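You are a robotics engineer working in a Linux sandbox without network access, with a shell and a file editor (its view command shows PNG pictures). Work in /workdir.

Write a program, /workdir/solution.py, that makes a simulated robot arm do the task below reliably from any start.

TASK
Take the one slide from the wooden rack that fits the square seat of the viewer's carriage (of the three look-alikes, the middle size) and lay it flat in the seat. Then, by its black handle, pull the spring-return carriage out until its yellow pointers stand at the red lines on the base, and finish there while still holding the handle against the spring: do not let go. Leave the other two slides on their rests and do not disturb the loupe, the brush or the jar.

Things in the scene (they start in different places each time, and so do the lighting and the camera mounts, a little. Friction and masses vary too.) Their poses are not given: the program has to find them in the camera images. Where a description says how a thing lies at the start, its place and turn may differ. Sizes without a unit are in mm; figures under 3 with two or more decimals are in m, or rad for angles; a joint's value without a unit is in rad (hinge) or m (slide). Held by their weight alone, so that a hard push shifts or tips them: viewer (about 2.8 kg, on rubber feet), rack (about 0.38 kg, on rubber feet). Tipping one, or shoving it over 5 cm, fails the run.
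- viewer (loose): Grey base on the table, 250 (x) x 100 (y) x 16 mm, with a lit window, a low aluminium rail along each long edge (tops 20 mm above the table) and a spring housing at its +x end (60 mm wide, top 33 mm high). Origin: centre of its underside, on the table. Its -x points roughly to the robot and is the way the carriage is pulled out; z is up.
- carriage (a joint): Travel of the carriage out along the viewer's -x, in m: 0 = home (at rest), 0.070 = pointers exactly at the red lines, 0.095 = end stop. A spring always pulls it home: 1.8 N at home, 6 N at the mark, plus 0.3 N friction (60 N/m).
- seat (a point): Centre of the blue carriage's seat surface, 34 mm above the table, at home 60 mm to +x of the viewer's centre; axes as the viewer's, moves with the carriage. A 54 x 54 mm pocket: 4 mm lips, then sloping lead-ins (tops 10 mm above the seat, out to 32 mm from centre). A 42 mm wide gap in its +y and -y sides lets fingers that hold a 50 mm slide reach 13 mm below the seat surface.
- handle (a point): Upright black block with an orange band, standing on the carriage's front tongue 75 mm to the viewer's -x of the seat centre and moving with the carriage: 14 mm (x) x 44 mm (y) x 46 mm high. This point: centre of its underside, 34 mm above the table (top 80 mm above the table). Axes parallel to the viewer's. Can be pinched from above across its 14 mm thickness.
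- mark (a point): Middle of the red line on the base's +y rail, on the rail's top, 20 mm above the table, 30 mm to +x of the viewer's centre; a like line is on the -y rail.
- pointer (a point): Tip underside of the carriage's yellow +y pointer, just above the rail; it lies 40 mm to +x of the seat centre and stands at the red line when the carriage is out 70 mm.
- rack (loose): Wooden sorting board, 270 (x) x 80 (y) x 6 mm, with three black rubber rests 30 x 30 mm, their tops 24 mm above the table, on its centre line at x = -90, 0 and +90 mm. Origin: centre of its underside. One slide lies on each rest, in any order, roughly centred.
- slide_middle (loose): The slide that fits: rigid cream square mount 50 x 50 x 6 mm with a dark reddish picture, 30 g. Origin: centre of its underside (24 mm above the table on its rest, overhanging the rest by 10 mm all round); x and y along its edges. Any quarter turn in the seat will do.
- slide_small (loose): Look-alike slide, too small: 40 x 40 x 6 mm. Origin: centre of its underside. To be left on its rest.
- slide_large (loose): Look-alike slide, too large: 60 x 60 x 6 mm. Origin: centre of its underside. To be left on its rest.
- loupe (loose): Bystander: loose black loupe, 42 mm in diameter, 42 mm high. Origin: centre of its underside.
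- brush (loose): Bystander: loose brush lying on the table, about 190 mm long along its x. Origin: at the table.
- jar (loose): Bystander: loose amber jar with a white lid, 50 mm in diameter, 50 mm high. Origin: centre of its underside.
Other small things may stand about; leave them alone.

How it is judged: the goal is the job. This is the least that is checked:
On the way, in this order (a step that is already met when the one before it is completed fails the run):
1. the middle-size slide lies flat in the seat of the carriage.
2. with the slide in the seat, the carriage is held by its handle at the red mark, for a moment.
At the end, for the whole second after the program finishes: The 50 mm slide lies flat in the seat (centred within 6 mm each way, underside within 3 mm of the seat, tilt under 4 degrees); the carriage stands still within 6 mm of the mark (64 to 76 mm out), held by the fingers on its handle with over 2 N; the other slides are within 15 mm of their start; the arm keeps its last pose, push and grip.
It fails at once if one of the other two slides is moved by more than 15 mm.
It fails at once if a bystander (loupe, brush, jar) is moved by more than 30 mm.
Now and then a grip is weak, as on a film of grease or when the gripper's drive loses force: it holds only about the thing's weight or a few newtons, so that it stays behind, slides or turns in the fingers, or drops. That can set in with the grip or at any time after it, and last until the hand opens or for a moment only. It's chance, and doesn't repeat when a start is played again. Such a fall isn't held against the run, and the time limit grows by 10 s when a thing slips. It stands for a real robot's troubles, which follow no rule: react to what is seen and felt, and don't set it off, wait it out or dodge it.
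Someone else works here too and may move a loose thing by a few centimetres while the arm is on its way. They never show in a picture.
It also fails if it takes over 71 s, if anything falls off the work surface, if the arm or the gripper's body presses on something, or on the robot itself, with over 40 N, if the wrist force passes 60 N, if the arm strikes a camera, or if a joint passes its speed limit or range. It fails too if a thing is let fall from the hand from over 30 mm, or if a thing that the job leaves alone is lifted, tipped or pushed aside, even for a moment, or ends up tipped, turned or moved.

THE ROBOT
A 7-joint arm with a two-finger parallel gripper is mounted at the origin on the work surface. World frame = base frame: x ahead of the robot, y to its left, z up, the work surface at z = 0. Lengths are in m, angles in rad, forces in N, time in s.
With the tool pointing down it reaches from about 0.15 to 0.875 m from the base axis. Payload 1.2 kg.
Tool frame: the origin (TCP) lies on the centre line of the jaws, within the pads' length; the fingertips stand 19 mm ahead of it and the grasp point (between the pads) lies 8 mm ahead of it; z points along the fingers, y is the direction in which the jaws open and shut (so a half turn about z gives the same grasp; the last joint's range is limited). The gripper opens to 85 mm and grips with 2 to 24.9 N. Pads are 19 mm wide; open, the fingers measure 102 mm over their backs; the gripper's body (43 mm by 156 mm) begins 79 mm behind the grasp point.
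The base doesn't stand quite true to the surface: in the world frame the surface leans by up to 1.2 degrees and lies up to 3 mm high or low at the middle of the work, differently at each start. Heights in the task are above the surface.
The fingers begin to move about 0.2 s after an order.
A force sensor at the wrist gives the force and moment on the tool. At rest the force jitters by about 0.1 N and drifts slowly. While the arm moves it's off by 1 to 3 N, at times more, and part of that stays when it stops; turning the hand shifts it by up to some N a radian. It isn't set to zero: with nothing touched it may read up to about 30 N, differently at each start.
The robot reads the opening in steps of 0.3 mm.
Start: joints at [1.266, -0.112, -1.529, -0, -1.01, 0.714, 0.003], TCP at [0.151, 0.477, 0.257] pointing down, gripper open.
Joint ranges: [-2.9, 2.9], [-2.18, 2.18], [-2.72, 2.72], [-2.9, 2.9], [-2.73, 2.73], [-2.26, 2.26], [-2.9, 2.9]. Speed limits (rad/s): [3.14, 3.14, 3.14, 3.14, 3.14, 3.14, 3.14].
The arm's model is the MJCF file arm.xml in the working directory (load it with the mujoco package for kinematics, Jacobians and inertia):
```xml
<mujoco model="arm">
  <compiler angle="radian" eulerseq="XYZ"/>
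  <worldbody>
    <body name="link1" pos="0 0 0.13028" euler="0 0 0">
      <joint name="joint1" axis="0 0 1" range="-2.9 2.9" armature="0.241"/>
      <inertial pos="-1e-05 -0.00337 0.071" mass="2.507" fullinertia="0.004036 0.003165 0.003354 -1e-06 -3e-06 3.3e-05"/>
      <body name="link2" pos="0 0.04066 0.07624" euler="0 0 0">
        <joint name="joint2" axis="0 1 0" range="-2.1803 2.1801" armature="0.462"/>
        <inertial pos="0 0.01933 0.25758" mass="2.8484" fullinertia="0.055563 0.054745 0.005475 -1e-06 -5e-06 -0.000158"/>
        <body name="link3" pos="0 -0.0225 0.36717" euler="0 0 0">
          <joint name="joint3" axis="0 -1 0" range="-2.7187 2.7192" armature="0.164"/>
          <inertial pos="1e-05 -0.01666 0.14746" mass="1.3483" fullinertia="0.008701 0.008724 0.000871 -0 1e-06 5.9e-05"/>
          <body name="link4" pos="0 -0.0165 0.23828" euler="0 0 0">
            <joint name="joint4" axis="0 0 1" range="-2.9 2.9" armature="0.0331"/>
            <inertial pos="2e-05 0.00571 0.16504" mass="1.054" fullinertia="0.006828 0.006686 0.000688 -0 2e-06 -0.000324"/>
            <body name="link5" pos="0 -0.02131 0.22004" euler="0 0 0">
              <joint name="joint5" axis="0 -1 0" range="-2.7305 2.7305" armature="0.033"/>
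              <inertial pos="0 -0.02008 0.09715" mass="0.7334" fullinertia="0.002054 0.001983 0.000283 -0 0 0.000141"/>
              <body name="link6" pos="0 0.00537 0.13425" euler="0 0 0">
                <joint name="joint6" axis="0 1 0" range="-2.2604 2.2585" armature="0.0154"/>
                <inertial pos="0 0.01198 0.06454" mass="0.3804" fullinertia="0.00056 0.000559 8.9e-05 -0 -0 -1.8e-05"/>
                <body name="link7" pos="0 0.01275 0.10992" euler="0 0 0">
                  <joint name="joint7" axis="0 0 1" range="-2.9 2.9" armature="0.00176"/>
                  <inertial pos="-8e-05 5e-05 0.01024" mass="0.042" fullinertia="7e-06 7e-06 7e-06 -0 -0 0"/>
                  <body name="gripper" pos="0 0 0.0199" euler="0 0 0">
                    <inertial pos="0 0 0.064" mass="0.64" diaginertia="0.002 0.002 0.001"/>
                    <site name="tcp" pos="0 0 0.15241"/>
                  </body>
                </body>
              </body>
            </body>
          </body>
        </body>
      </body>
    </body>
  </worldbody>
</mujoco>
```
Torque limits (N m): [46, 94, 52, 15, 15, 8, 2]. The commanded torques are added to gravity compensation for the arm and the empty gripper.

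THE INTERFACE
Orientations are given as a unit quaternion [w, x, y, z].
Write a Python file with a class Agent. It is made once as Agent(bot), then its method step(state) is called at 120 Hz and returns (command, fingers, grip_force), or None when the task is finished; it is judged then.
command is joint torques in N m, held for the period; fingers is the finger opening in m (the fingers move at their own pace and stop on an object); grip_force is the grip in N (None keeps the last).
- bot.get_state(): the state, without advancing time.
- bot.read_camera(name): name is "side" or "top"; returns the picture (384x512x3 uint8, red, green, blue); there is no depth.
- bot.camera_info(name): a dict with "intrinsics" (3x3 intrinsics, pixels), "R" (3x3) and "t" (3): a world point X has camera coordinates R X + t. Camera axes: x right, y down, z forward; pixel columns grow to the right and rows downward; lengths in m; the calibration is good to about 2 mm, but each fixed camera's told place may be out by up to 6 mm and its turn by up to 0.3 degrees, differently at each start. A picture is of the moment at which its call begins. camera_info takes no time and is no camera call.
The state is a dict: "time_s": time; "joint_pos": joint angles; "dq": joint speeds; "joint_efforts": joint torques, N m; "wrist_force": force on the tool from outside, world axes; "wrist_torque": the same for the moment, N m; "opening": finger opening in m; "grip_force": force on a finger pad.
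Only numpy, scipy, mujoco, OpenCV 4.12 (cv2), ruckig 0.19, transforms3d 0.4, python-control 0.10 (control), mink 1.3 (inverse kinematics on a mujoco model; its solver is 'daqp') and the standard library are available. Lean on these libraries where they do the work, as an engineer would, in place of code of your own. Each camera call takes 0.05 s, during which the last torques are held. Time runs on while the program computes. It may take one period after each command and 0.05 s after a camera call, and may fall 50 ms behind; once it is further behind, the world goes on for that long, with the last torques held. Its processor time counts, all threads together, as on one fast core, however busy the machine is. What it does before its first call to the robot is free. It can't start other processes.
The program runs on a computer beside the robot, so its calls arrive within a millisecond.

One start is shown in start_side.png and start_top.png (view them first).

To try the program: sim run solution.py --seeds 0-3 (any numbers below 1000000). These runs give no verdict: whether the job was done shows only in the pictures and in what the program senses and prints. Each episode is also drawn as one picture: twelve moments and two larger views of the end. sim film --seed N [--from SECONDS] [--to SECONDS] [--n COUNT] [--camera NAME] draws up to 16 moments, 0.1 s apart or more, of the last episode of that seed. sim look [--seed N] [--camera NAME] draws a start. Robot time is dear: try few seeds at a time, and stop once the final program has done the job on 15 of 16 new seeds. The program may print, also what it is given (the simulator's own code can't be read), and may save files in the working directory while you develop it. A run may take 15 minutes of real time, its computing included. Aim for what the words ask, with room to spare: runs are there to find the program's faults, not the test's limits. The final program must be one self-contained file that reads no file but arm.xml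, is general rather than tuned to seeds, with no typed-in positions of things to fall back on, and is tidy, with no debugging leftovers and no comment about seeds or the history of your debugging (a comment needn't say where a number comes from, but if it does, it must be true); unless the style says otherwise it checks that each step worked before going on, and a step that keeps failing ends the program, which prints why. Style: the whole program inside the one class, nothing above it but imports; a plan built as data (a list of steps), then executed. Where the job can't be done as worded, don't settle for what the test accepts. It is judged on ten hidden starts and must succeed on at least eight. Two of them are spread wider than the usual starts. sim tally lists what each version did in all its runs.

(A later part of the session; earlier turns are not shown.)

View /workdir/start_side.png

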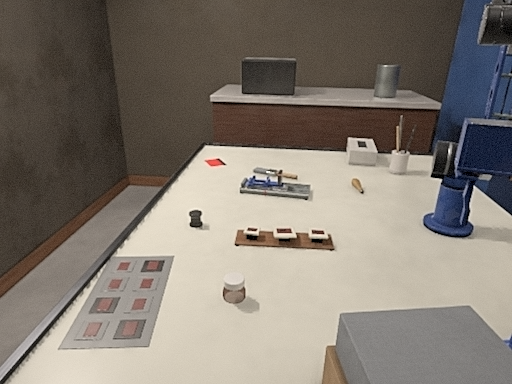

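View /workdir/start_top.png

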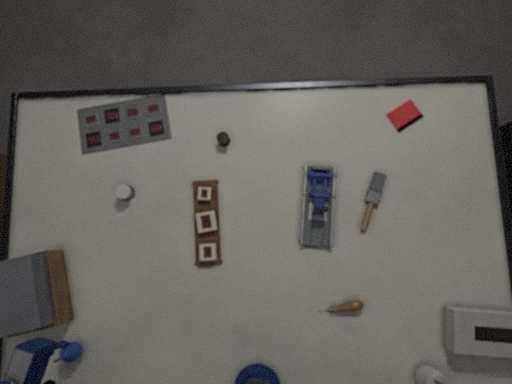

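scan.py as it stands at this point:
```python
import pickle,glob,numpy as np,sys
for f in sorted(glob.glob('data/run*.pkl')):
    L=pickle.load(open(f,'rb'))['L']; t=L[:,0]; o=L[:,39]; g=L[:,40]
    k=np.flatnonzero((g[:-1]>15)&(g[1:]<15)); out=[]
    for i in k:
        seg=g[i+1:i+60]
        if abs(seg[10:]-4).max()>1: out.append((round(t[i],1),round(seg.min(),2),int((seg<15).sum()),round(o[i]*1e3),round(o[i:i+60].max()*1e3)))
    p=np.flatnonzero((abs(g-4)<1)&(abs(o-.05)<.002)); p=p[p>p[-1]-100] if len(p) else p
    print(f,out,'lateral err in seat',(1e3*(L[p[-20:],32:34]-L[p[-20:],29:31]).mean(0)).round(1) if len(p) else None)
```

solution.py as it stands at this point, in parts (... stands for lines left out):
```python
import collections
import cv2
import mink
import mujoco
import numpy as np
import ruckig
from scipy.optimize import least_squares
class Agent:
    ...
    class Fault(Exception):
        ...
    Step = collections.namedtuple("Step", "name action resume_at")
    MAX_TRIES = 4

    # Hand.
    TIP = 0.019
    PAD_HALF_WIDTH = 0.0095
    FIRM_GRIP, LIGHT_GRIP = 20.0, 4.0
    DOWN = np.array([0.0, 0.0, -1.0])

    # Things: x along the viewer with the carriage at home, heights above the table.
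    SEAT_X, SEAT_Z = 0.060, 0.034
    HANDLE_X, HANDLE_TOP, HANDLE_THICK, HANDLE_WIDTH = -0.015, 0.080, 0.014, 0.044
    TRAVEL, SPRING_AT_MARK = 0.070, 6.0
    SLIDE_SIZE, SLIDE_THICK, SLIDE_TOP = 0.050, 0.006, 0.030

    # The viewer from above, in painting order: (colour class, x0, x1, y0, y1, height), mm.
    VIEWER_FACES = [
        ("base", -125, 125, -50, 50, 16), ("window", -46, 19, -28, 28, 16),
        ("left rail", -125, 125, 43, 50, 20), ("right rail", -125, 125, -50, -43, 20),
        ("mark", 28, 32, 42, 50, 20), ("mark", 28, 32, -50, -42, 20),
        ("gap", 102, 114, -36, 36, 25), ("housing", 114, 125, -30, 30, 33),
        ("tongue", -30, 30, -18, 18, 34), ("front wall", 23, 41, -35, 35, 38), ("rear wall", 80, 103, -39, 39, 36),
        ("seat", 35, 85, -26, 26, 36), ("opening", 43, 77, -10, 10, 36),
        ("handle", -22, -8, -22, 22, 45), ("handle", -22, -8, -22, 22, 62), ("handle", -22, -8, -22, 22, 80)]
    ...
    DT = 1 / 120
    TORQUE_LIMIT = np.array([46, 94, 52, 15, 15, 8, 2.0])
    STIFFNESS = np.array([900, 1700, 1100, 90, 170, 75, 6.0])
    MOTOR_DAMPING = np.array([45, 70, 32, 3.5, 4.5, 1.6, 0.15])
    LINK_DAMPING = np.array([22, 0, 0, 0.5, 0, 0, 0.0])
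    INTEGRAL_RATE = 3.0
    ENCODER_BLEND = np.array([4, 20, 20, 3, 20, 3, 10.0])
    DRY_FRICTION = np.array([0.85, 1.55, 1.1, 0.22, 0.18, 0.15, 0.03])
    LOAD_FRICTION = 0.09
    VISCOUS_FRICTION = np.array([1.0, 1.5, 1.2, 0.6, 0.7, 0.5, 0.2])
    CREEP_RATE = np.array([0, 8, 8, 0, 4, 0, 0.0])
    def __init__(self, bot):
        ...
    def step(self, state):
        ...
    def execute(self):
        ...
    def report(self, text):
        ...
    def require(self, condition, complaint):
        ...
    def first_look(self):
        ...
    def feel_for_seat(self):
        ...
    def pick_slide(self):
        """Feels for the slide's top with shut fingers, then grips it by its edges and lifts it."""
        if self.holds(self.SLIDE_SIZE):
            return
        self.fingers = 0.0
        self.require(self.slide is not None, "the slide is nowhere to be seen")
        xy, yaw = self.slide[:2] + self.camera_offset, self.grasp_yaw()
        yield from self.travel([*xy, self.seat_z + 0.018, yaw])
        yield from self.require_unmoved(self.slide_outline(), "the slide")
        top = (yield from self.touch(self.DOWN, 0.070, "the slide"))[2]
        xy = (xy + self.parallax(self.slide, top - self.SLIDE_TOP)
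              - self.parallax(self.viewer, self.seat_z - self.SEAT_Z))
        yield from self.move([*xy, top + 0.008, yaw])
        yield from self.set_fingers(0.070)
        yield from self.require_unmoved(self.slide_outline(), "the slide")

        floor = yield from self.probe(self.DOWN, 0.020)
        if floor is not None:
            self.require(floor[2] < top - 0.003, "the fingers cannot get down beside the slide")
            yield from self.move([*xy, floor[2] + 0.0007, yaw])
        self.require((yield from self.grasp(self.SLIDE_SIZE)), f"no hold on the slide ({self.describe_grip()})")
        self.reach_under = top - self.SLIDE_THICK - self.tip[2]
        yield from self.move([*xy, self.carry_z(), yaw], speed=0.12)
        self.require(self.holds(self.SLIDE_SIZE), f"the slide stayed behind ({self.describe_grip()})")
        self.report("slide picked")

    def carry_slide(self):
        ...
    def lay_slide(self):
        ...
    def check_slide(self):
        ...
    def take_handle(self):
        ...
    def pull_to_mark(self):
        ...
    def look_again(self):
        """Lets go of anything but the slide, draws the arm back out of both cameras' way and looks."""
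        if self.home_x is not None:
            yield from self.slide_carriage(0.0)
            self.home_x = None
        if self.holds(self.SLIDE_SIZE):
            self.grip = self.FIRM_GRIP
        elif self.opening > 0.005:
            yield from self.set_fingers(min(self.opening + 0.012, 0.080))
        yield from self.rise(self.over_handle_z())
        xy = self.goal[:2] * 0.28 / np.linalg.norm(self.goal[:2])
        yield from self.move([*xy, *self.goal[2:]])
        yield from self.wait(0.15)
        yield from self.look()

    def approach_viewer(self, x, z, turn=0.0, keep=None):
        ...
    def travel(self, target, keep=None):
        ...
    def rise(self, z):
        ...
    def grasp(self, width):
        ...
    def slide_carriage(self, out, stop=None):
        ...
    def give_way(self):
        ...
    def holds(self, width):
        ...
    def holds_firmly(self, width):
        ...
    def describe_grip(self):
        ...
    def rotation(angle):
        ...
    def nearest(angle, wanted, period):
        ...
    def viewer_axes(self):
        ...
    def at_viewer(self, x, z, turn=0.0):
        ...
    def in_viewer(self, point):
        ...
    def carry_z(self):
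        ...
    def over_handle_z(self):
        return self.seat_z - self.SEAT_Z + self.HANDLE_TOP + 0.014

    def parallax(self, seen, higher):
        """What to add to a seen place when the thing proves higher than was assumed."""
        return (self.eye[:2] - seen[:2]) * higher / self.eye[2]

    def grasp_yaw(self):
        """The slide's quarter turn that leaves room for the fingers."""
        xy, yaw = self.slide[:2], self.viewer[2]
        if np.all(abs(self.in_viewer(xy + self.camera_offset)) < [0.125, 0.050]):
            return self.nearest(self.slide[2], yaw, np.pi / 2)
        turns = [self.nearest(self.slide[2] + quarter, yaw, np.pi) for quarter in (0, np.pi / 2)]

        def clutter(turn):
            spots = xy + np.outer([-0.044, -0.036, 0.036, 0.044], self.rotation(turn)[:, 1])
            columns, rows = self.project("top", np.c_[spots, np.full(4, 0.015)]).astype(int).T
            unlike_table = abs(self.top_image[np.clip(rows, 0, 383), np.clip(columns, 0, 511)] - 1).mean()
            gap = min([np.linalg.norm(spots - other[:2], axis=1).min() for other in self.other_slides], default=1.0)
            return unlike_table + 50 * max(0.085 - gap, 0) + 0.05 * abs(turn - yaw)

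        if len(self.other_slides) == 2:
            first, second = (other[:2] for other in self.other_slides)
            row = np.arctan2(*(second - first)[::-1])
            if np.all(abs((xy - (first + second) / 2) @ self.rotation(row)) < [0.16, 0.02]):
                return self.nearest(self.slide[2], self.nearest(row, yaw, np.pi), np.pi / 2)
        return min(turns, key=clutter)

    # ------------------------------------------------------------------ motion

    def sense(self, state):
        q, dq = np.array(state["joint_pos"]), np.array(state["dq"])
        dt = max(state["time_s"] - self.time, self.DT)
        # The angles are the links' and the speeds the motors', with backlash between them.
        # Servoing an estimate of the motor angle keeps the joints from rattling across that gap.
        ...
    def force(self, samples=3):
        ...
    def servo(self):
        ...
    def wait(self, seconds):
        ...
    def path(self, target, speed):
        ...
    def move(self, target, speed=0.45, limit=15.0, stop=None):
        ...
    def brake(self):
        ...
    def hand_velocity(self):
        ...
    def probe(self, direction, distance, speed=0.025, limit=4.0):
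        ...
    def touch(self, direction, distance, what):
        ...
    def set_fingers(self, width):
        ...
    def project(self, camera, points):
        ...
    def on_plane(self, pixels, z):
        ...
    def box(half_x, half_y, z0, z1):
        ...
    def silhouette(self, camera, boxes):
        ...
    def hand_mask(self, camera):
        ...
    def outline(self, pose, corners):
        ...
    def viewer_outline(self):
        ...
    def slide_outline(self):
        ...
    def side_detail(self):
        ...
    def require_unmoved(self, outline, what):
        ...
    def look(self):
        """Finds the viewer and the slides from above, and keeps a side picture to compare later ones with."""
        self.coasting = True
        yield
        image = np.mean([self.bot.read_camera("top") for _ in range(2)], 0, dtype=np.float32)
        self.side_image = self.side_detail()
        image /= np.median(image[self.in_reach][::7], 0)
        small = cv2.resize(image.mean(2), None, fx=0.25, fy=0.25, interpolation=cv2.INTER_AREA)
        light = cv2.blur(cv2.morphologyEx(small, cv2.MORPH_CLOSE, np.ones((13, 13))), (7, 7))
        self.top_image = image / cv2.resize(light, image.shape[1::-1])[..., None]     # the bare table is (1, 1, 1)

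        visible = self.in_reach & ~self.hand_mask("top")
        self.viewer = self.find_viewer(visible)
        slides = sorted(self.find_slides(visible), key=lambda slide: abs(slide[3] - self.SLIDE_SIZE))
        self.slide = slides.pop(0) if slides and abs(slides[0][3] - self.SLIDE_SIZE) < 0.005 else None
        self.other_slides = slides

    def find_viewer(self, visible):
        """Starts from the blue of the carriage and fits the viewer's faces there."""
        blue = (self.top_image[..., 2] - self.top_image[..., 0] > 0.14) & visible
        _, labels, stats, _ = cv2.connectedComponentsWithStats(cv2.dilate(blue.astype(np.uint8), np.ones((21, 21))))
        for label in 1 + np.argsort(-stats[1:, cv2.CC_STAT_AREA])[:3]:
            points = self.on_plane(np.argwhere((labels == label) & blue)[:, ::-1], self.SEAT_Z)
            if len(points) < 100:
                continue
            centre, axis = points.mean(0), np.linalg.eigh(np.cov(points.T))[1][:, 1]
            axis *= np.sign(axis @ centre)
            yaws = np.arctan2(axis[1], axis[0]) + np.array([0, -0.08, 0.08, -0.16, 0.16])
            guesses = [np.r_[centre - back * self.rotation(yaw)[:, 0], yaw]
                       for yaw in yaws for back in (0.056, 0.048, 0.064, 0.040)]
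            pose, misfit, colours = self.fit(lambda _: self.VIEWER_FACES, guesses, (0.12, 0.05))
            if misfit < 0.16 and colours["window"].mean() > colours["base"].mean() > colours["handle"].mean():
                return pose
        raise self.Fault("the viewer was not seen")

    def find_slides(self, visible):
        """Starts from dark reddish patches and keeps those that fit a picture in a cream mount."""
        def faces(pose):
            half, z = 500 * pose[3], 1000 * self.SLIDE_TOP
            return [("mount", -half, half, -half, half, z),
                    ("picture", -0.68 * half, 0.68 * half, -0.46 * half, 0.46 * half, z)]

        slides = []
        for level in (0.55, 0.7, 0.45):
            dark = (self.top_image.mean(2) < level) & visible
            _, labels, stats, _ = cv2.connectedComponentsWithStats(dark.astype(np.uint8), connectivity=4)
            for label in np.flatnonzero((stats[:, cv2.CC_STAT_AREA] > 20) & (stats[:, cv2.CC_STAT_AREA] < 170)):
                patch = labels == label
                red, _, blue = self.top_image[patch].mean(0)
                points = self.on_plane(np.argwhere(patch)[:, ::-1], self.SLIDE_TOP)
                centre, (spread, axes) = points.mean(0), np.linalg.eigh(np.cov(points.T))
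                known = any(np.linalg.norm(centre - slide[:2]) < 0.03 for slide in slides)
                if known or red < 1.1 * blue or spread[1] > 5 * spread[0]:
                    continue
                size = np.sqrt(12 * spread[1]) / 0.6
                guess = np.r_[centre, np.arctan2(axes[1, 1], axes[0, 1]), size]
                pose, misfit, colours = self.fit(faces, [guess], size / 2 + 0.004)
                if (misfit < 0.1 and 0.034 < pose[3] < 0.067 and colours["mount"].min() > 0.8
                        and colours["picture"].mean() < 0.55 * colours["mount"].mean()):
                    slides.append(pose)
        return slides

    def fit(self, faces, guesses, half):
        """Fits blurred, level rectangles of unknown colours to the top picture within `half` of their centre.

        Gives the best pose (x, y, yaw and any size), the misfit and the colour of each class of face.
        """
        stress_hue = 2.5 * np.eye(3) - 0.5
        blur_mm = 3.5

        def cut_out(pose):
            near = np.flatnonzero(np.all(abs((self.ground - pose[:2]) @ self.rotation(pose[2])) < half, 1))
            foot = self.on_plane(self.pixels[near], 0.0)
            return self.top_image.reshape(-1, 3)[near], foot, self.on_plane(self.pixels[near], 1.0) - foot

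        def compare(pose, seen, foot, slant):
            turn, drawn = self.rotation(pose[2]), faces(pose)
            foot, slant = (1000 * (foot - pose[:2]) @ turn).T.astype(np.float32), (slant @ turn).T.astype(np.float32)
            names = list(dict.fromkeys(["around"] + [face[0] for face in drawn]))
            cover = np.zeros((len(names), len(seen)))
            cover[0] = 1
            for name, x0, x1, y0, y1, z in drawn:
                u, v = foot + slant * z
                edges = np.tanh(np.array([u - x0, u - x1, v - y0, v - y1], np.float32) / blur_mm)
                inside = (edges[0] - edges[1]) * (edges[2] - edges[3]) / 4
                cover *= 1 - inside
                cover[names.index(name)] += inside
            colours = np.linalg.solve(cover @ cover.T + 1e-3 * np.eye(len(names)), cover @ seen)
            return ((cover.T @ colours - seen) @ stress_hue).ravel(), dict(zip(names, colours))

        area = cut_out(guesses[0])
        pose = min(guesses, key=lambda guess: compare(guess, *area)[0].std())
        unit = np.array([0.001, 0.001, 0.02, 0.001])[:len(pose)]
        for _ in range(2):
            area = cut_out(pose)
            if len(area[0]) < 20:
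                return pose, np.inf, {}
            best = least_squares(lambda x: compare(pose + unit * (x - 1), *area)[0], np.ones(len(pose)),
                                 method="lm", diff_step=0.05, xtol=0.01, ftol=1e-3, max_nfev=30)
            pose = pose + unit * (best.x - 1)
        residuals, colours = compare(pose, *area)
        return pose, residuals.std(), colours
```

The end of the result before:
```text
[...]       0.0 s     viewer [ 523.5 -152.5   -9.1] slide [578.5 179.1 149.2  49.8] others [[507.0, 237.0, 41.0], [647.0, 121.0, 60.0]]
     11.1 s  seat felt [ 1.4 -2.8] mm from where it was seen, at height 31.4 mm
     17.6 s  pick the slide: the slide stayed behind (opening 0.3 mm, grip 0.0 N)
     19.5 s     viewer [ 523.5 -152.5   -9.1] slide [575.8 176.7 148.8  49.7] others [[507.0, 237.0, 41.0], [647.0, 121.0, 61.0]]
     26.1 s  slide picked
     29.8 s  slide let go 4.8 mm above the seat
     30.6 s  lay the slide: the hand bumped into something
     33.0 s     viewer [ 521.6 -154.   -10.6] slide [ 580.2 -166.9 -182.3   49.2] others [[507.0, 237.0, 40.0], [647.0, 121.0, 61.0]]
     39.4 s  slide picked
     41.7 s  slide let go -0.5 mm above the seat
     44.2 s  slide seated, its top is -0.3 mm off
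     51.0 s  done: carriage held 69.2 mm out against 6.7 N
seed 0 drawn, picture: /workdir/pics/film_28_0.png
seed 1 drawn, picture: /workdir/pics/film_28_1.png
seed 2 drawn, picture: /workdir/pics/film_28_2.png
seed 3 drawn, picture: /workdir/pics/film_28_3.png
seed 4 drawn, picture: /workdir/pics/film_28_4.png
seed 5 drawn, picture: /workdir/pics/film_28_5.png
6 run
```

```bash
cd /workdir; cat > t2.py <<'E'
import pickle,numpy as np,cv2,sys,glob
from solution import Agent
np.set_printoptions(precision=2,suppress=True,linewidth=200)
class B:
    def __init__(s,d,i): s.d=d;s.i=i
    def camera_info(s,n): return s.d['cams'][n]
    def get_state(s): x=s.d['S'][s.i]; return dict(time_s=0,joint_pos=x[2],dq=np.zeros(7),wrist_force=np.zeros(3),opening=x[3],grip_force=0)
    def read_camera(s,n): s.i+=1; return s.d['S'][s.i-1][4]
class A(Agent):
    def fit(s,f,g,h):
        p,m,c=super().fit(f,g,h)
        if c and (len(p)==3 or c['mount'].min()>.75): print('   ',p*[1e3,1e3,57.3,1e3][:len(p)],round(m,3),{k:round(float(v.mean()),2) for k,v in c.items() if k in('base','window','handle','mount','picture','around')}, c.get('tongue',''))
        return p,m,c
O=[]
for tag in sys.argv[1:]:
    d=pickle.load(open(f'data/run{tag}.pkl','rb')); idx=[i for i in range(len(d['S'])-1) if d['S'][i][0]==d['S'][i+1][0]=='top']
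    i=idx[-1]; print(tag,d['S'][i][1]); a=A(B(d,i))
    try: list(a.look())
    except a.Fault as e: print(e)
    im=a.top_image.copy(); im[a.hand_mask('top')]*=[1,.8,.8]
    O.append(cv2.resize(np.clip(im[120:340,110:370]*200,0,255).astype('u1'),None,fx=2.5,fy=2.5,interpolation=cv2.INTER_CUBIC))
while len(O)%3: O.append(O[0]*0)
cv2.imwrite('z.png',np.vstack([np.hstack(O[i:i+3]) for i in range(0,len(O),3)])[...,::-1])
E
python t2.py 05964 28388 40047 39833 47926 14149; mkdir -p keep; for t in 05964 28388 40047 39833 47926; do cp data/run$t.pkl data/runk$t.pkl; done
```

View /workdir/z.png

```text
05964 24.825
    [563.15 -16.44  17.12] 0.173 {'around': 0.9, 'base': 0.76, 'window': 0.57, 'handle': 0.61} [0.69 0.7  0.8 ]
the viewer was not seen
28388 20.6167
    [ 548.43 -178.88  -19.68] 0.088 {'around': 0.44, 'base': 0.62, 'window': 0.9, 'handle': 0.38} [0.29 0.35 0.59]
    [ 628.14  414.55 -155.9    40.51] 0.047 {'around': 0.48, 'mount': 1.13, 'picture': 0.33} 
    [ 576.56   96.58 -177.44   46.11] 0.034 {'around': 0.87, 'mount': 1.03, 'picture': 0.29} 
    [ 476.56  311.02 -146.94   62.4 ] 0.063 {'around': 0.44, 'mount': 1.07, 'picture': 0.41} 
    [ 236.49 -287.54   89.45   87.78] 0.121 {'around': 0.96, 'mount': 0.93, 'picture': 0.59} 
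    [ 637.43  379.63 -155.44   59.22] 0.223 {'around': 0.73, 'mount': 0.82, 'picture': 0.3} 
40047 25.075
    [ 571.02 -139.61    3.56] 0.103 {'around': 0.62, 'base': 0.55, 'window': 0.75, 'handle': 0.34} [0.28 0.33 0.55]
    [ 632.64 -136.19 -176.56   50.48] 0.057 {'around': 0.5, 'mount': 1.13, 'picture': 0.32} 
    [537.11 173.12 168.59  60.77] 0.047 {'around': 0.43, 'mount': 1.08, 'picture': 0.37} 
    [449.11 179.82 174.7   39.35] 0.047 {'around': 0.54, 'mount': 1.12, 'picture': 0.31} 
    [478.85 172.13 170.83 199.65] 0.206 {'around': -0.0, 'mount': 0.98, 'picture': 0.6} 
    [432.79 408.09 143.04  50.79] 0.143 {'around': 0.93, 'mount': 0.76, 'picture': 0.42} 
39833 20.3417
    [ 524.58 -111.53  -16.6 ] 0.08 {'around': 0.65, 'base': 0.66, 'window': 0.93, 'handle': 0.45} [0.26 0.3  0.48]
    [624.13 250.96 173.6   60.58] 0.083 {'around': 0.45, 'mount': 0.87, 'picture': 0.26} 
    [531.92 263.75 172.19  39.42] 0.055 {'around': 0.44, 'mount': 0.98, 'picture': 0.25} 
    [364.64 287.45 158.87  47.23] 0.074 {'around': 0.79, 'mount': 1.06, 'picture': 0.28} 
47926 32.9917
    [ 521.61 -154.    -10.61] 0.107 {'around': 0.57, 'base': 0.54, 'window': 0.91, 'handle': 0.36} [0.33 0.39 0.66]
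    [646.54 120.9  131.14  60.66] 0.056 {'around': 0.44, 'mount': 1.08, 'picture': 0.35} 
    [ 580.21 -166.88 -182.35   49.16] 0.074 {'around': 0.51, 'mount': 1.1, 'picture': 0.3} 
    [506.59 237.17 134.99  40.45] 0.044 {'around': 0.46, 'mount': 1.13, 'picture': 0.38} 
    [ 233.46 -287.62  102.58   82.02] 0.114 {'around': 0.38, 'mount': 0.9, 'picture': 0.57} 
    [398.86 635.95  89.55 117.51] 0.095 {'around': -0.0, 'mount': 1.29, 'picture': 0.45} 
14149 0.0083
    [ 473.18 -270.88  -18.15] 0.103 {'around': 0.85, 'base': 0.6, 'window': 0.86, 'handle': 0.43} [0.26 0.32 0.56]
    [ 633.66  188.52 -181.01   36.57] 0.048 {'around': 0.71, 'mount': 1.14, 'picture': 0.21} 
    [543.77 190.24 183.37  50.53] 0.062 {'around': 0.45, 'mount': 1.14, 'picture': 0.3} 
    [455.62 195.99 177.62  60.94] 0.081 {'around': 0.4, 'mount': 1.09, 'picture': 0.31} 
    [468.68 370.5  178.21  47.24] 0.109 {'around': 0.93, 'mount': 0.91, 'picture': 0.58}
```

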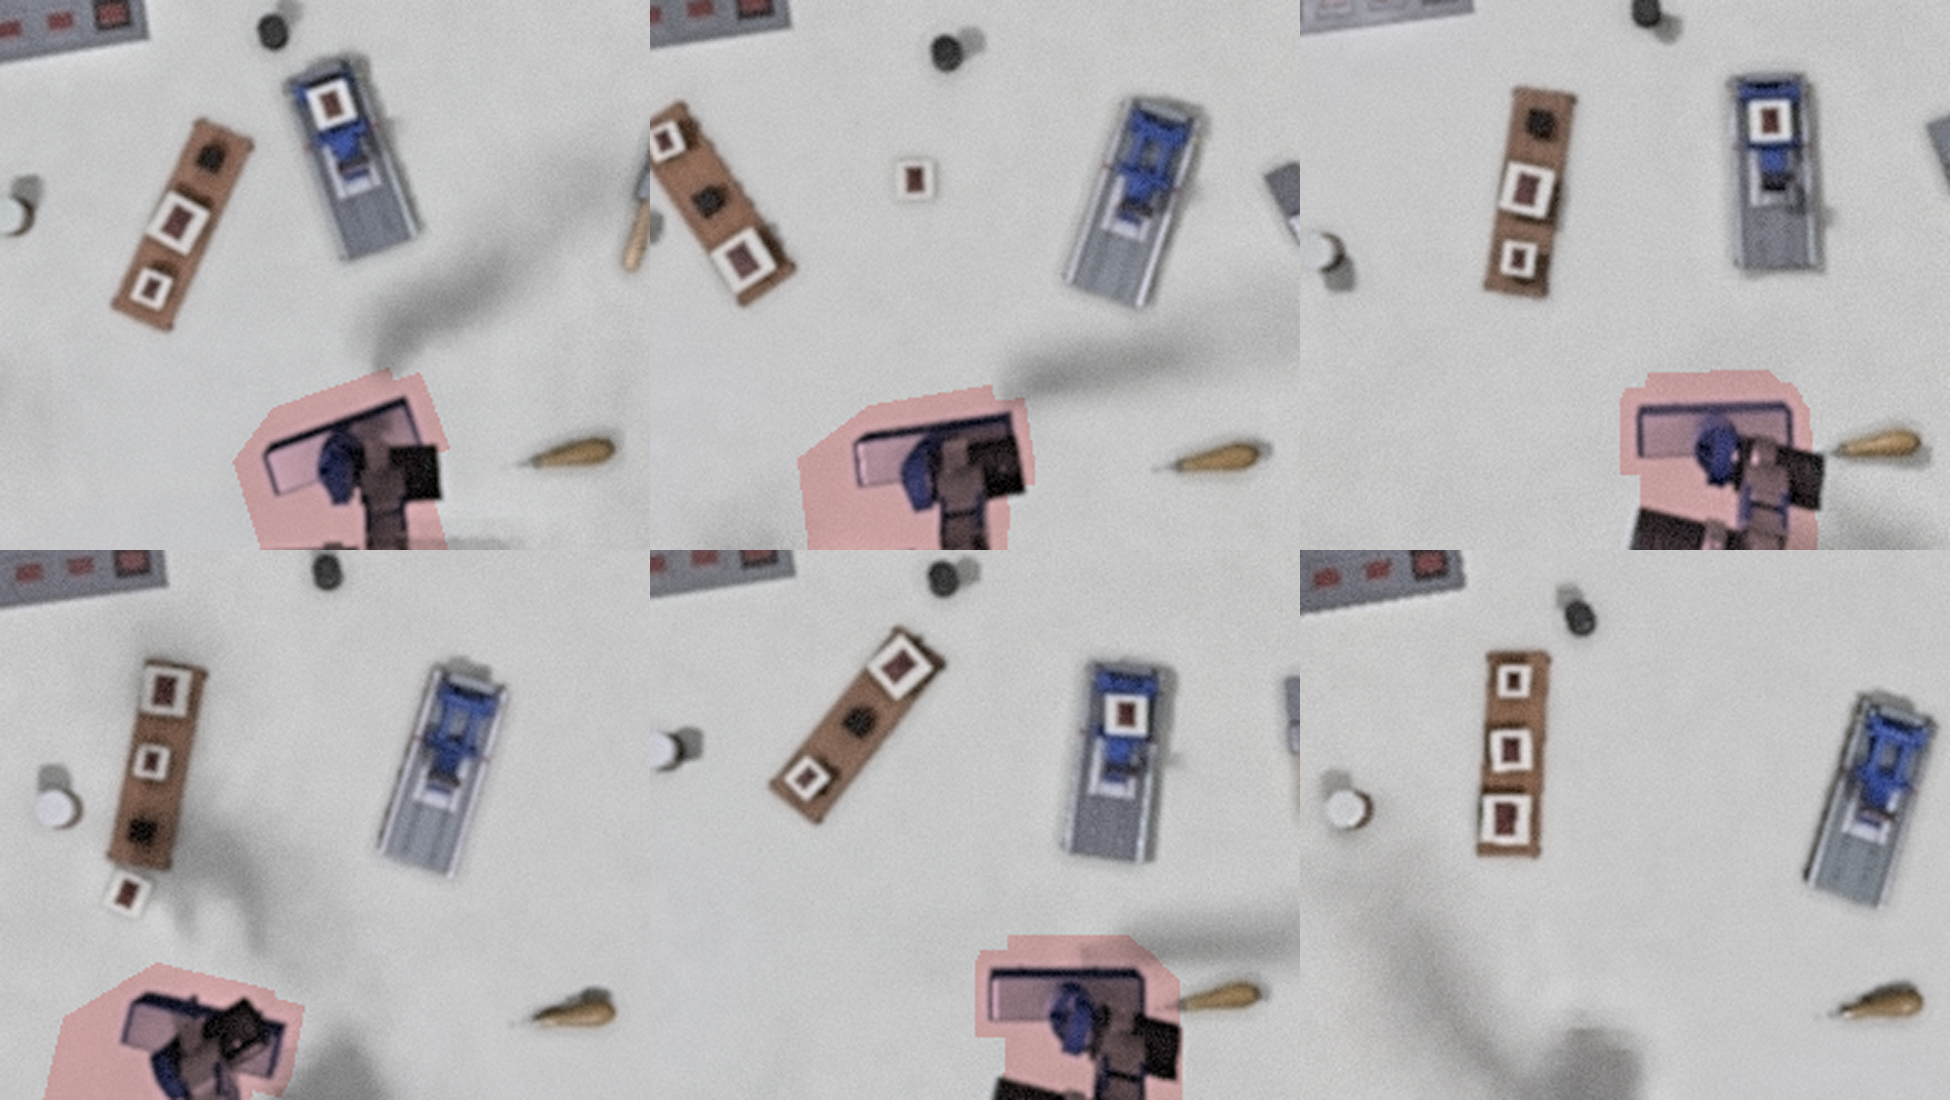

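```bash
cd /workdir; python - <<'E'
s=open('solution.py').read()
a=s.index('        visible = self.in_reach & ~self.hand_mask("top")')
s=s[:a]+'''        visible = self.in_reach & ~self.hand_mask("top")
        slides = sorted(self.find_slides(visible), key=lambda slide: abs(slide[3] - self.SLIDE_SIZE))
        self.viewer = self.find_viewer(visible, slides)
        self.slide = slides.pop(0) if slides and abs(slides[0][3] - self.SLIDE_SIZE) < 0.006 else None
        self.other_slides = slides

    def find_slides(self, visible):
        """Starts from dark reddish patches and keeps those that fit a picture in a cream mount."""
        def faces(pose):
            half, z = 500 * pose[3], 1000 * self.SLIDE_TOP
            long, short = self.PICTURE * half
            return [("mount", -half, half, -half, half, z), ("picture", -long, long, -short, short, z)]

        slides = []
        for level in (0.55, 0.7, 0.45):
            dark = (self.top_image.mean(2) < level) & visible
            _, labels, stats, _ = cv2.connectedComponentsWithStats(dark.astype(np.uint8), connectivity=4)
            for label in np.flatnonzero((stats[:, cv2.CC_STAT_AREA] > 15) & (stats[:, cv2.CC_STAT_AREA] < 170)):
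                patch = labels == label
                red, _, blue = self.top_image[patch].mean(0)
                points = self.on_plane(np.argwhere(patch)[:, ::-1], self.SLIDE_TOP)
                centre, (spread, axes) = points.mean(0), np.linalg.eigh(np.cov(points.T))
                known = any(np.linalg.norm(centre - slide[:2]) < 0.03 for slide in slides)
                if known or red < 1.1 * blue or spread[1] > 5 * spread[0]:
                    continue
                guesses = [np.r_[centre, np.arctan2(axes[1, 1], axes[0, 1]), size] for size in (0.04, 0.05, 0.06)]
                pose, misfit, colours = self.fit(faces, guesses, lambda pose: pose[3] / 2 + 0.005, visible)
                if (misfit < 0.45 and 0.034 < pose[3] < 0.067 and colours["mount"].min() > 0.68
                        and colours["picture"].mean() < 0.48 * colours["mount"].mean()):
                    slides.append(pose)
        return slides

    def find_viewer(self, visible, slides):
        """Starts from the blue of the carriage, or from the last pose, and fits what no slide covers."""
        covered = np.zeros_like(visible)
        blue = (self.top_image[..., 2] - self.top_image[..., 0] > 0.14) & visible
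        carriage = blue.copy()
        for slide in slides:
            half = slide[3] / 2 + 0.007
            patch = self.silhouette("top", [self.outline(slide, self.box(half, half, 0.025, self.SLIDE_TOP))])
            covered |= patch
            if (patch & blue).sum() > 20:
                carriage |= patch

        _, labels, stats, _ = cv2.connectedComponentsWithStats(cv2.dilate(carriage.astype(np.uint8), np.ones((15, 15))))
        for label in 1 + np.argsort(-stats[1:, cv2.CC_STAT_AREA])[:3]:
            points = self.on_plane(np.argwhere((labels == label) & carriage)[:, ::-1], self.SEAT_Z)
            if len(points) < 60:
                continue
            centre, axis = points.mean(0), np.linalg.eigh(np.cov(points.T))[1][:, 1]
            axis *= np.sign(axis @ centre)
            yaws = np.arctan2(axis[1], axis[0]) + np.array([0, -0.08, 0.08, -0.16, 0.16])
            guesses = [np.r_[centre - back * self.rotation(yaw)[:, 0], yaw]
                       for yaw in yaws for back in (0.040, 0.048, 0.056, 0.064)]
            if self.viewer is not None:
                guesses.append(self.viewer)
            pose, misfit, colours = self.fit(lambda _: self.VIEWER_FACES, guesses, lambda _: (0.12, 0.05),
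                                             visible & ~covered)
            if misfit < 0.7 and colours["window"].mean() > colours["base"].mean():
                return pose
        raise self.Fault("the viewer was not seen")

    def fit(self, faces, guesses, half_size, usable):
        """Fits blurred, level rectangles of unknown colours to the usable pixels of the top picture.

        `faces` and `half_size` (of the area compared) are functions of the pose: x, y, yaw and any size.
        Gives the best pose, the misfit as a share of the picture's contrast, and each class's colour.
        """
        stress_hue = 2.5 * np.eye(3) - 0.5
        blur_mm = 3.5
        nearby = np.flatnonzero(usable.ravel() & np.all(abs(self.ground - guesses[0][:2]) < 0.25, 1))

        def cut_out(pose):
            local = (self.ground[nearby] - pose[:2]) @ self.rotation(pose[2])
            chosen = nearby[np.all(abs(local) < half_size(pose), 1)]
            foot = self.on_plane(self.pixels[chosen], 0.0)
            return self.top_image.reshape(-1, 3)[chosen], foot, self.on_plane(self.pixels[chosen], 1.0) - foot

        def compare(pose, seen, foot, slant):
            turn, drawn = self.rotation(pose[2]), faces(pose)
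            foot, slant = (1000 * (foot - pose[:2]) @ turn).T.astype(np.float32), (slant @ turn).T.astype(np.float32)
            names = list(dict.fromkeys(["around"] + [face[0] for face in drawn]))
            cover = np.zeros((len(names), len(seen)))
            cover[0] = 1
            for name, x0, x1, y0, y1, z in drawn:
                u, v = foot + slant * z
                edges = np.tanh(np.array([u - x0, u - x1, v - y0, v - y1], np.float32) / blur_mm)
                inside = (edges[0] - edges[1]) * (edges[2] - edges[3]) / 4
                cover *= 1 - inside
                cover[names.index(name)] += inside
            colours = np.linalg.solve(cover @ cover.T + 1e-3 * np.eye(len(names)), cover @ seen)
            return ((cover.T @ colours - seen) @ stress_hue).ravel(), dict(zip(names, colours))

        def rate(pose):
            area = cut_out(pose)
            if len(area[0]) < 50:
                return np.inf, {}
            residuals, colours = compare(pose, *area)
            return residuals.std() / ((area[0] - area[0].mean(0)) @ stress_hue).std(), colours

        pose = min(guesses, key=lambda guess: rate(guess)[0])
        unit = np.array([0.001, 0.001, 0.02, 0.001])[:len(pose)]
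        for _ in range(2):
            area = cut_out(pose)
            if len(area[0]) < 50:
                break
            best = least_squares(lambda x: compare(pose + unit * (x - 1), *area)[0], np.ones(len(pose)),
                                 method="lm", diff_step=0.05, xtol=0.01, ftol=1e-3, max_nfev=30)
            pose = pose + unit * (best.x - 1)
        return pose, *rate(pose)
'''
s=s.replace("0.050, 0.006, 0.030\n","0.050, 0.006, 0.030\n    PICTURE = np.array([0.68, 0.46])        # a slide's picture as a share of its size\n")
s=s.replace('''        elif self.opening > 0.005:
            yield from self.set_fingers(min(self.opening + 0.012, 0.080))
        yield from self.rise(self.over_handle_z())
        xy = self.goal[:2] * 0.28 / np.linalg.norm(self.goal[:2])
        yield from self.move([*xy, *self.goal[2:]])
''','''        elif self.opening > 0.003:
            if self.fingers == 0 and self.grip_force > 1.0:     # something is held askew: set it down first
                yield from self.probe(self.DOWN, self.goal[2] + 0.010)
            yield from self.set_fingers(min(self.opening + 0.012, 0.080))
        yield from self.rise(self.over_handle_z())
        bearing = np.arctan2(self.goal[1], self.goal[0])
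        if np.linalg.norm(self.goal[:2]) < self.LOOKOUT_RADIUS + 0.001:     # the last look from here did not help
            bearing -= np.copysign(0.6, bearing)
        yield from self.move([*self.LOOKOUT_RADIUS * self.rotation(bearing)[:, 0], *self.goal[2:]])
''')
s=s.replace("    DOWN = np.array([0.0, 0.0, -1.0])\n","    DOWN = np.array([0.0, 0.0, -1.0])\n    LOOKOUT_RADIUS = 0.28                   # drawn back this far, the arm hides nothing from the cameras\n")
s=s.replace("[*xy, self.seat_z + 0.018, yaw]","[*xy, self.seat_z + 0.024, yaw]").replace('self.DOWN, 0.070, "the slide"','self.DOWN, 0.075, "the slide"')
a=s.index('    def grasp_yaw'); b=s.index('    # ------------------------------------------------------------------ motion')
s=s[:a]+'''    def grasp_yaw(self):
        """The slide's quarter turn that leaves room for the fingers: on the viewer, on the rack or elsewhere."""
        xy, turn = self.slide[:2], self.slide[2]
        if np.all(abs(self.in_viewer(xy + self.camera_offset)) < [0.125, 0.050]):
            return self.nearest(turn, self.viewer[2], np.pi / 2)
        easy = (self.viewer[2] + np.arctan2(xy[1], xy[0])) / 2
        if len(self.other_slides) == 2:
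            first, second = (other[:2] for other in self.other_slides)
            row = np.arctan2(*(second - first)[::-1])
            if np.all(abs((xy - (first + second) / 2) @ self.rotation(row)) < [0.16, 0.025]):
                return self.nearest(turn, self.nearest(row, easy, np.pi), np.pi / 2)

        def clutter(yaw):
            spots = xy + np.outer([-0.044, -0.036, 0.036, 0.044], self.rotation(yaw)[:, 1])
            columns, rows = self.project("top", np.c_[spots, np.full(4, 0.015)]).astype(int).T
            unlike_table = abs(self.top_image[np.clip(rows, 0, 383), np.clip(columns, 0, 511)] - 1).mean()
            gap = min([np.linalg.norm(spots - other[:2], axis=1).min() for other in self.other_slides], default=1.0)
            return unlike_table + 50 * max(0.06 - gap, 0) + 0.05 * abs(yaw - easy)

        return min((self.nearest(turn + quarter, easy, np.pi) for quarter in (0, np.pi / 2)), key=clutter)

'''+s[b:]
open('solution.py','w').write(s)
E
cat > t3.py <<'E'
import pickle,numpy as np,glob,sys,time
from solution import Agent
exec(open('t2.py').read().split('class A(')[0])
class A(Agent):
    def fit(s,f,g,h,u):
        p,m,c=super().fit(f,g,h,u); s.F.append((p,m,c)); return p,m,c
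if len(sys.argv)>1: A.PICTURE=np.array(eval(sys.argv[1]))
acc=[];rej=[];vm=[];T=[]
for f in sorted(glob.glob('data/run*.pkl')):
    d=pickle.load(open(f,'rb')); idx=[i for i in range(len(d['S'])-1) if d['S'][i][0]==d['S'][i+1][0]=='top']
    for i in (idx[-1:] if 'runk' not in f else idx[1:2]):
        a=A(B(d,i)); a.F=[]; t=time.process_time()
        try: list(a.look())
        except a.Fault as e: print(f,e,a.F[-1][:2]); continue
        T.append(time.process_time()-t); S=[a.slide]+a.other_slides
        for p,m,c in a.F:
            if len(p)==3: vm.append(m)
            elif c: (acc if any(p is x for x in S) else rej).append([m,p[3]*1e3,c['mount'].min(),c['picture'].mean()/c['mount'].mean()])
        if len(sys.argv)<2: print(f,a.viewer*[1e3,1e3,57.3],[None if x is None else round(float(x[3]*1e3),1) for x in S],round(a.grasp_yaw()*57.3))
acc=np.array(acc); print('acc',acc.min(0),acc.mean(0),acc.max(0),'viewer misfit',min(vm),max(vm),'cpu',max(T)); rej=np.array(rej)
if len(sys.argv)<2: print(rej[(rej[:,0]<.6)&(rej[:,2]>.55)&(rej[:,3]<.62)&(rej[:,1]<75)])
E
export OMP_NUM_THREADS=1; python t3.py; for p in 0.64,0.44 0.64,0.46 0.62,0.42 0.66,0.44; do (echo $p $(python t3.py $p))& done; wait
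```

```text
data/run05964.pkl [600.6    5.54  17.41] [52.5, 40.6, 60.7] 17
data/run14149.pkl [ 473.18 -270.88  -18.15] [50.7, 60.9, 39.0] 3
data/run28388.pkl [ 548.43 -178.88  -19.68] [46.0, 41.7, 62.9] 3
data/run38603.pkl [ 492.2  -266.7    11.22] [50.8, 40.7, 61.2] 38
data/run39833.pkl [ 524.58 -111.53  -16.6 ] [47.4, 40.0, 60.6] -21
data/run40047.pkl [ 570.15 -140.33    3.08] [51.5, 40.7, 61.2] 3
data/run42294.pkl [ 568.92 -171.36  -14.15] [50.3, 40.7, 60.7] 3
data/run47752.pkl [ 605.79 -120.83  -17.16] [51.3, 41.2, 62.2] -7
data/run47926.pkl [ 523.61 -152.72   -9.19] [49.8, 41.2, 60.8] -2
data/run66804.pkl [467.16 -99.83  -4.57] [50.9, 40.8, 61.2] 16
data/run82116.pkl [462.62  38.47  11.57] [50.7, 40.7, 60.9] 15
data/run97241.pkl [ 492.91 -154.18  -10.93] [51.0, 40.5, 61.1] 17
data/runk05964.pkl [600.44   5.53  17.4 ] [52.5, 40.7, 60.8] 18
data/runk28388.pkl [ 548.43 -178.88  -19.68] [46.0, 41.7, 62.9] 3
data/runk39833.pkl [ 524.58 -111.53  -16.6 ] [47.4, 40.0, 60.6] -21
data/runk40047.pkl [ 569.96 -140.29    3.03] [51.8, 40.9, 61.3] 5
data/runk47926.pkl [ 523.49 -152.54   -9.14] [51.0, 41.4, 60.9] -31
acc [ 0.15 38.95  0.87  0.23] [ 0.25 50.68  1.07  0.32] [ 0.37 62.88  1.17  0.42] viewer misfit 0.3320129250284663 0.5665207424550663 cpu 0.5150612280000004
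[[ 0.59 45.63  0.65  0.53]
 [ 0.58 46.08  0.66  0.53]
 [ 0.58 52.8   0.78  0.5 ]
 [ 0.53 64.09  0.79  0.6 ]
 [ 0.53 63.88  0.79  0.6 ]
 [ 0.59 45.63  0.65  0.53]
 [ 0.58 46.08  0.66  0.53]]
0.64,0.44 acc [ 0.17 39.78 0.84 0.22] [ 0.25 51.66 1.05 0.31] [ 0.4 63.87 1.14 0.41] viewer misfit 0.3320129250284663 0.5662738895028935 cpu 0.5159246780000002
0.64,0.46 acc [ 0.17 39.47 0.85 0.22] [ 0.25 51.34 1.06 0.32] [ 0.39 63.52 1.15 0.42] viewer misfit 0.3320129250284663 0.5662738895028935 cpu 0.5425668159999999
0.66,0.44 acc [ 0.16 39.52 0.85 0.22] [ 0.25 51.36 1.05 0.32] [ 0.39 63.49 1.14 0.42] viewer misfit 0.3320129250284663 0.5662738895028935 cpu 0.5294638650000003
0.62,0.42 acc [ 0.16 40.28 0.83 0.2 ] [ 0.26 52.3 1.03 0.3 ] [ 0.43 64.9 1.12 0.4 ] viewer misfit 0.3320129250284663 0.5708551094082648 cpu 0.5687851800000001
```

```bash
cd /workdir; python - <<'E'
s=open('solution.py').read()
s=s.replace('''keeps those that fit a picture in a cream mount."""''','''keeps the three that best fit a picture in a cream mount."""''')
s=s.replace("        slides = []\n        for level","        found = []\n        for level").replace("< 0.03 for slide in slides)","< 0.03 for _, slide in found)")
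s=s.replace('''                    slides.append(pose)
        return slides
''','''                    found.append((misfit, pose))
        return [pose for _, pose in sorted(found, key=lambda entry: entry[0])[:3]]
''').replace("misfit < 0.45 and","misfit < 0.5 and").replace("misfit < 0.7 and","misfit < 0.75 and")
open('solution.py','w').write(s)
E
M="{'05964':('off',(0.011,0,0)),'47752':('drop',-0.125),'40047':('drop',-0.085),'39833':('off',(-0.013,0,0))}"
(cat solution.py wrap.py; sed "s/__MODES__/$M/" inj.py) > devi.py; sim run devi.py --seeds 1-4
```

```text
seed 1: ran (43.32 s, 0.31 s of it while the program computed)
  peaks (forces smoothed over 0.04 s; joint_speed as a share of its limit): {'wrist_N': 9.54, 'joint_speed': 0.67}
  printed:
    tag 05964
    inject off (0.011, 0, 0)
      0.0 s     viewer [599.9   5.7  17.8] slide [601.3 186.3 154.4  50.4] others [[439.0, 258.0, 40.0], [522.0, 226.0, 61.0]]
     10.2 s  seat felt [ 6.1 -9. ] mm from where it was seen, at height 32.8 mm
     16.8 s  slide picked
     19.8 s  slide let go 4.5 mm above the seat
     22.1 s  check the slide: the slide is not seated, its top is 4.9 mm off
     24.3 s     viewer [600.6   5.6  17.4] slide [ 669.7   27.5 -162.6   52.6] others [[439.0, 258.0, 41.0], [522.0, 226.0, 61.0]]
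     30.7 s  slide picked
     32.8 s  slide let go 1.2 mm above the seat
     35.3 s  slide seated, its top is 0.0 mm off
     42.0 s  done: carriage held 69.6 mm out against 6.2 N
seed 2: ran (45.5 s, 0.58 s of it while the program computed)
  peaks (forces smoothed over 0.04 s; joint_speed as a share of its limit): {'wrist_N': 7.72, 'joint_speed': 0.52}; upsets: ['viewer was moved 19 mm at 1.7 s']
  printed:
    tag 47752
    inject drop -0.125
      0.0 s     viewer [ 589.2 -111.7  -17.1] slide [612.8 239.8 173.3  51.6] others [[520.0, 255.0, 41.0], [430.0, 271.0, 62.0]]
      2.3 s  feel for the seat: the viewer has been moved
      4.0 s     viewer [ 605.8 -120.8  -17.1] slide [612.8 239.8 172.9  51.4] others [[520.0, 256.0, 41.0], [430.0, 271.0, 62.0]]
     13.9 s  seat felt [-6.5 -2.6] mm from where it was seen, at height 32.7 mm
     20.7 s  slide picked
     22.2 s  carry the slide: the slide was lost on the way (opening 51.8 mm, grip 0.0 N)
     24.3 s     viewer [ 605.8 -120.7  -17.2] slide [699.9 -27.2 175.6  46.1] others [[520.0, 256.0, 41.0], [430.0, 271.0, 62.0]]
     32.4 s  slide picked
     34.9 s  slide let go -0.4 mm above the seat
     37.4 s  slide seated, its top is -0.2 mm off
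     44.2 s  done: carriage held 69.3 mm out against 6.3 N
seed 3: ran (44.75 s, 0.53 s of it while the program computed)
  peaks (forces smoothed over 0.04 s; joint_speed as a share of its limit): {'wrist_N': 8.55, 'joint_speed': 0.52}; upsets: ['viewer was moved 25 mm at 1.5 s']
  printed:
    tag 40047
    inject drop -0.085
      0.0 s     viewer [ 582.1 -161.7    3.2] slide [ 626.1  163.9 -175.5   51.6] others [[449.0, 180.0, 41.0], [537.0, 173.0, 61.0]]
      2.4 s  feel for the seat: the viewer has been moved
      4.1 s     viewer [ 569.7 -140.3    3. ] slide [ 626.1  163.9 -175.5   51.7] others [[449.0, 180.0, 41.0], [537.0, 173.0, 61.0]]
     14.5 s  seat felt [-0.9  3. ] mm from where it was seen, at height 32.7 mm
     21.3 s  slide picked
     22.6 s  carry the slide: the slide was lost on the way (opening 56.9 mm, grip 0.0 N)
     25.1 s     viewer [ 570.4 -140.4    3. ] slide [ 634.1 -136.  -176.9   51.6] others [[449.0, 180.0, 41.0], [537.0, 173.0, 61.0]]
     31.9 s  slide picked
     33.9 s  slide let go -0.0 mm above the seat
     36.4 s  slide seated, its top is 0.0 mm off
     43.5 s  done: carriage held 69.4 mm out against 6.3 N
seed 4: ran (47.28 s, 0.28 s of it while the program computed)
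  peaks (forces smoothed over 0.04 s; joint_speed as a share of its limit): {'wrist_N': 8.27, 'joint_speed': 0.52}
  printed:
    tag 39833
    inject off (-0.013, 0, 0)
      0.0 s     viewer [ 524.6 -111.5  -16.6] slide [445.6 275.8 168.   50.1] others [[624.0, 251.0, 60.0], [532.0, 264.0, 40.0]]
     10.7 s  seat felt [ 4.9 -0.1] mm from where it was seen, at height 37.8 mm
     18.3 s  slide picked
     23.0 s  slide let go 4.1 mm above the seat
     25.4 s  check the slide: the slide is not seated, its top is 4.2 mm off
     27.4 s     viewer [ 524.3 -111.4  -16.8] slide [ 570.4 -126.2  163.3   49.3] others [[532.0, 264.0, 40.0], [624.0, 251.0, 60.0]]
     33.7 s  slide picked
     36.8 s  slide let go 0.6 mm above the seat
     39.3 s  slide seated, its top is -0.1 mm off
     46.0 s  done: carriage held 69.5 mm out against 6.4 N
seed 1 drawn, picture: /workdir/pics/film_32_1.png
seed 2 drawn, picture: /workdir/pics/film_32_2.png
seed 3 drawn, picture: /workdir/pics/film_32_3.png
seed 4 drawn, picture: /workdir/pics/film_32_4.png
4 run
```

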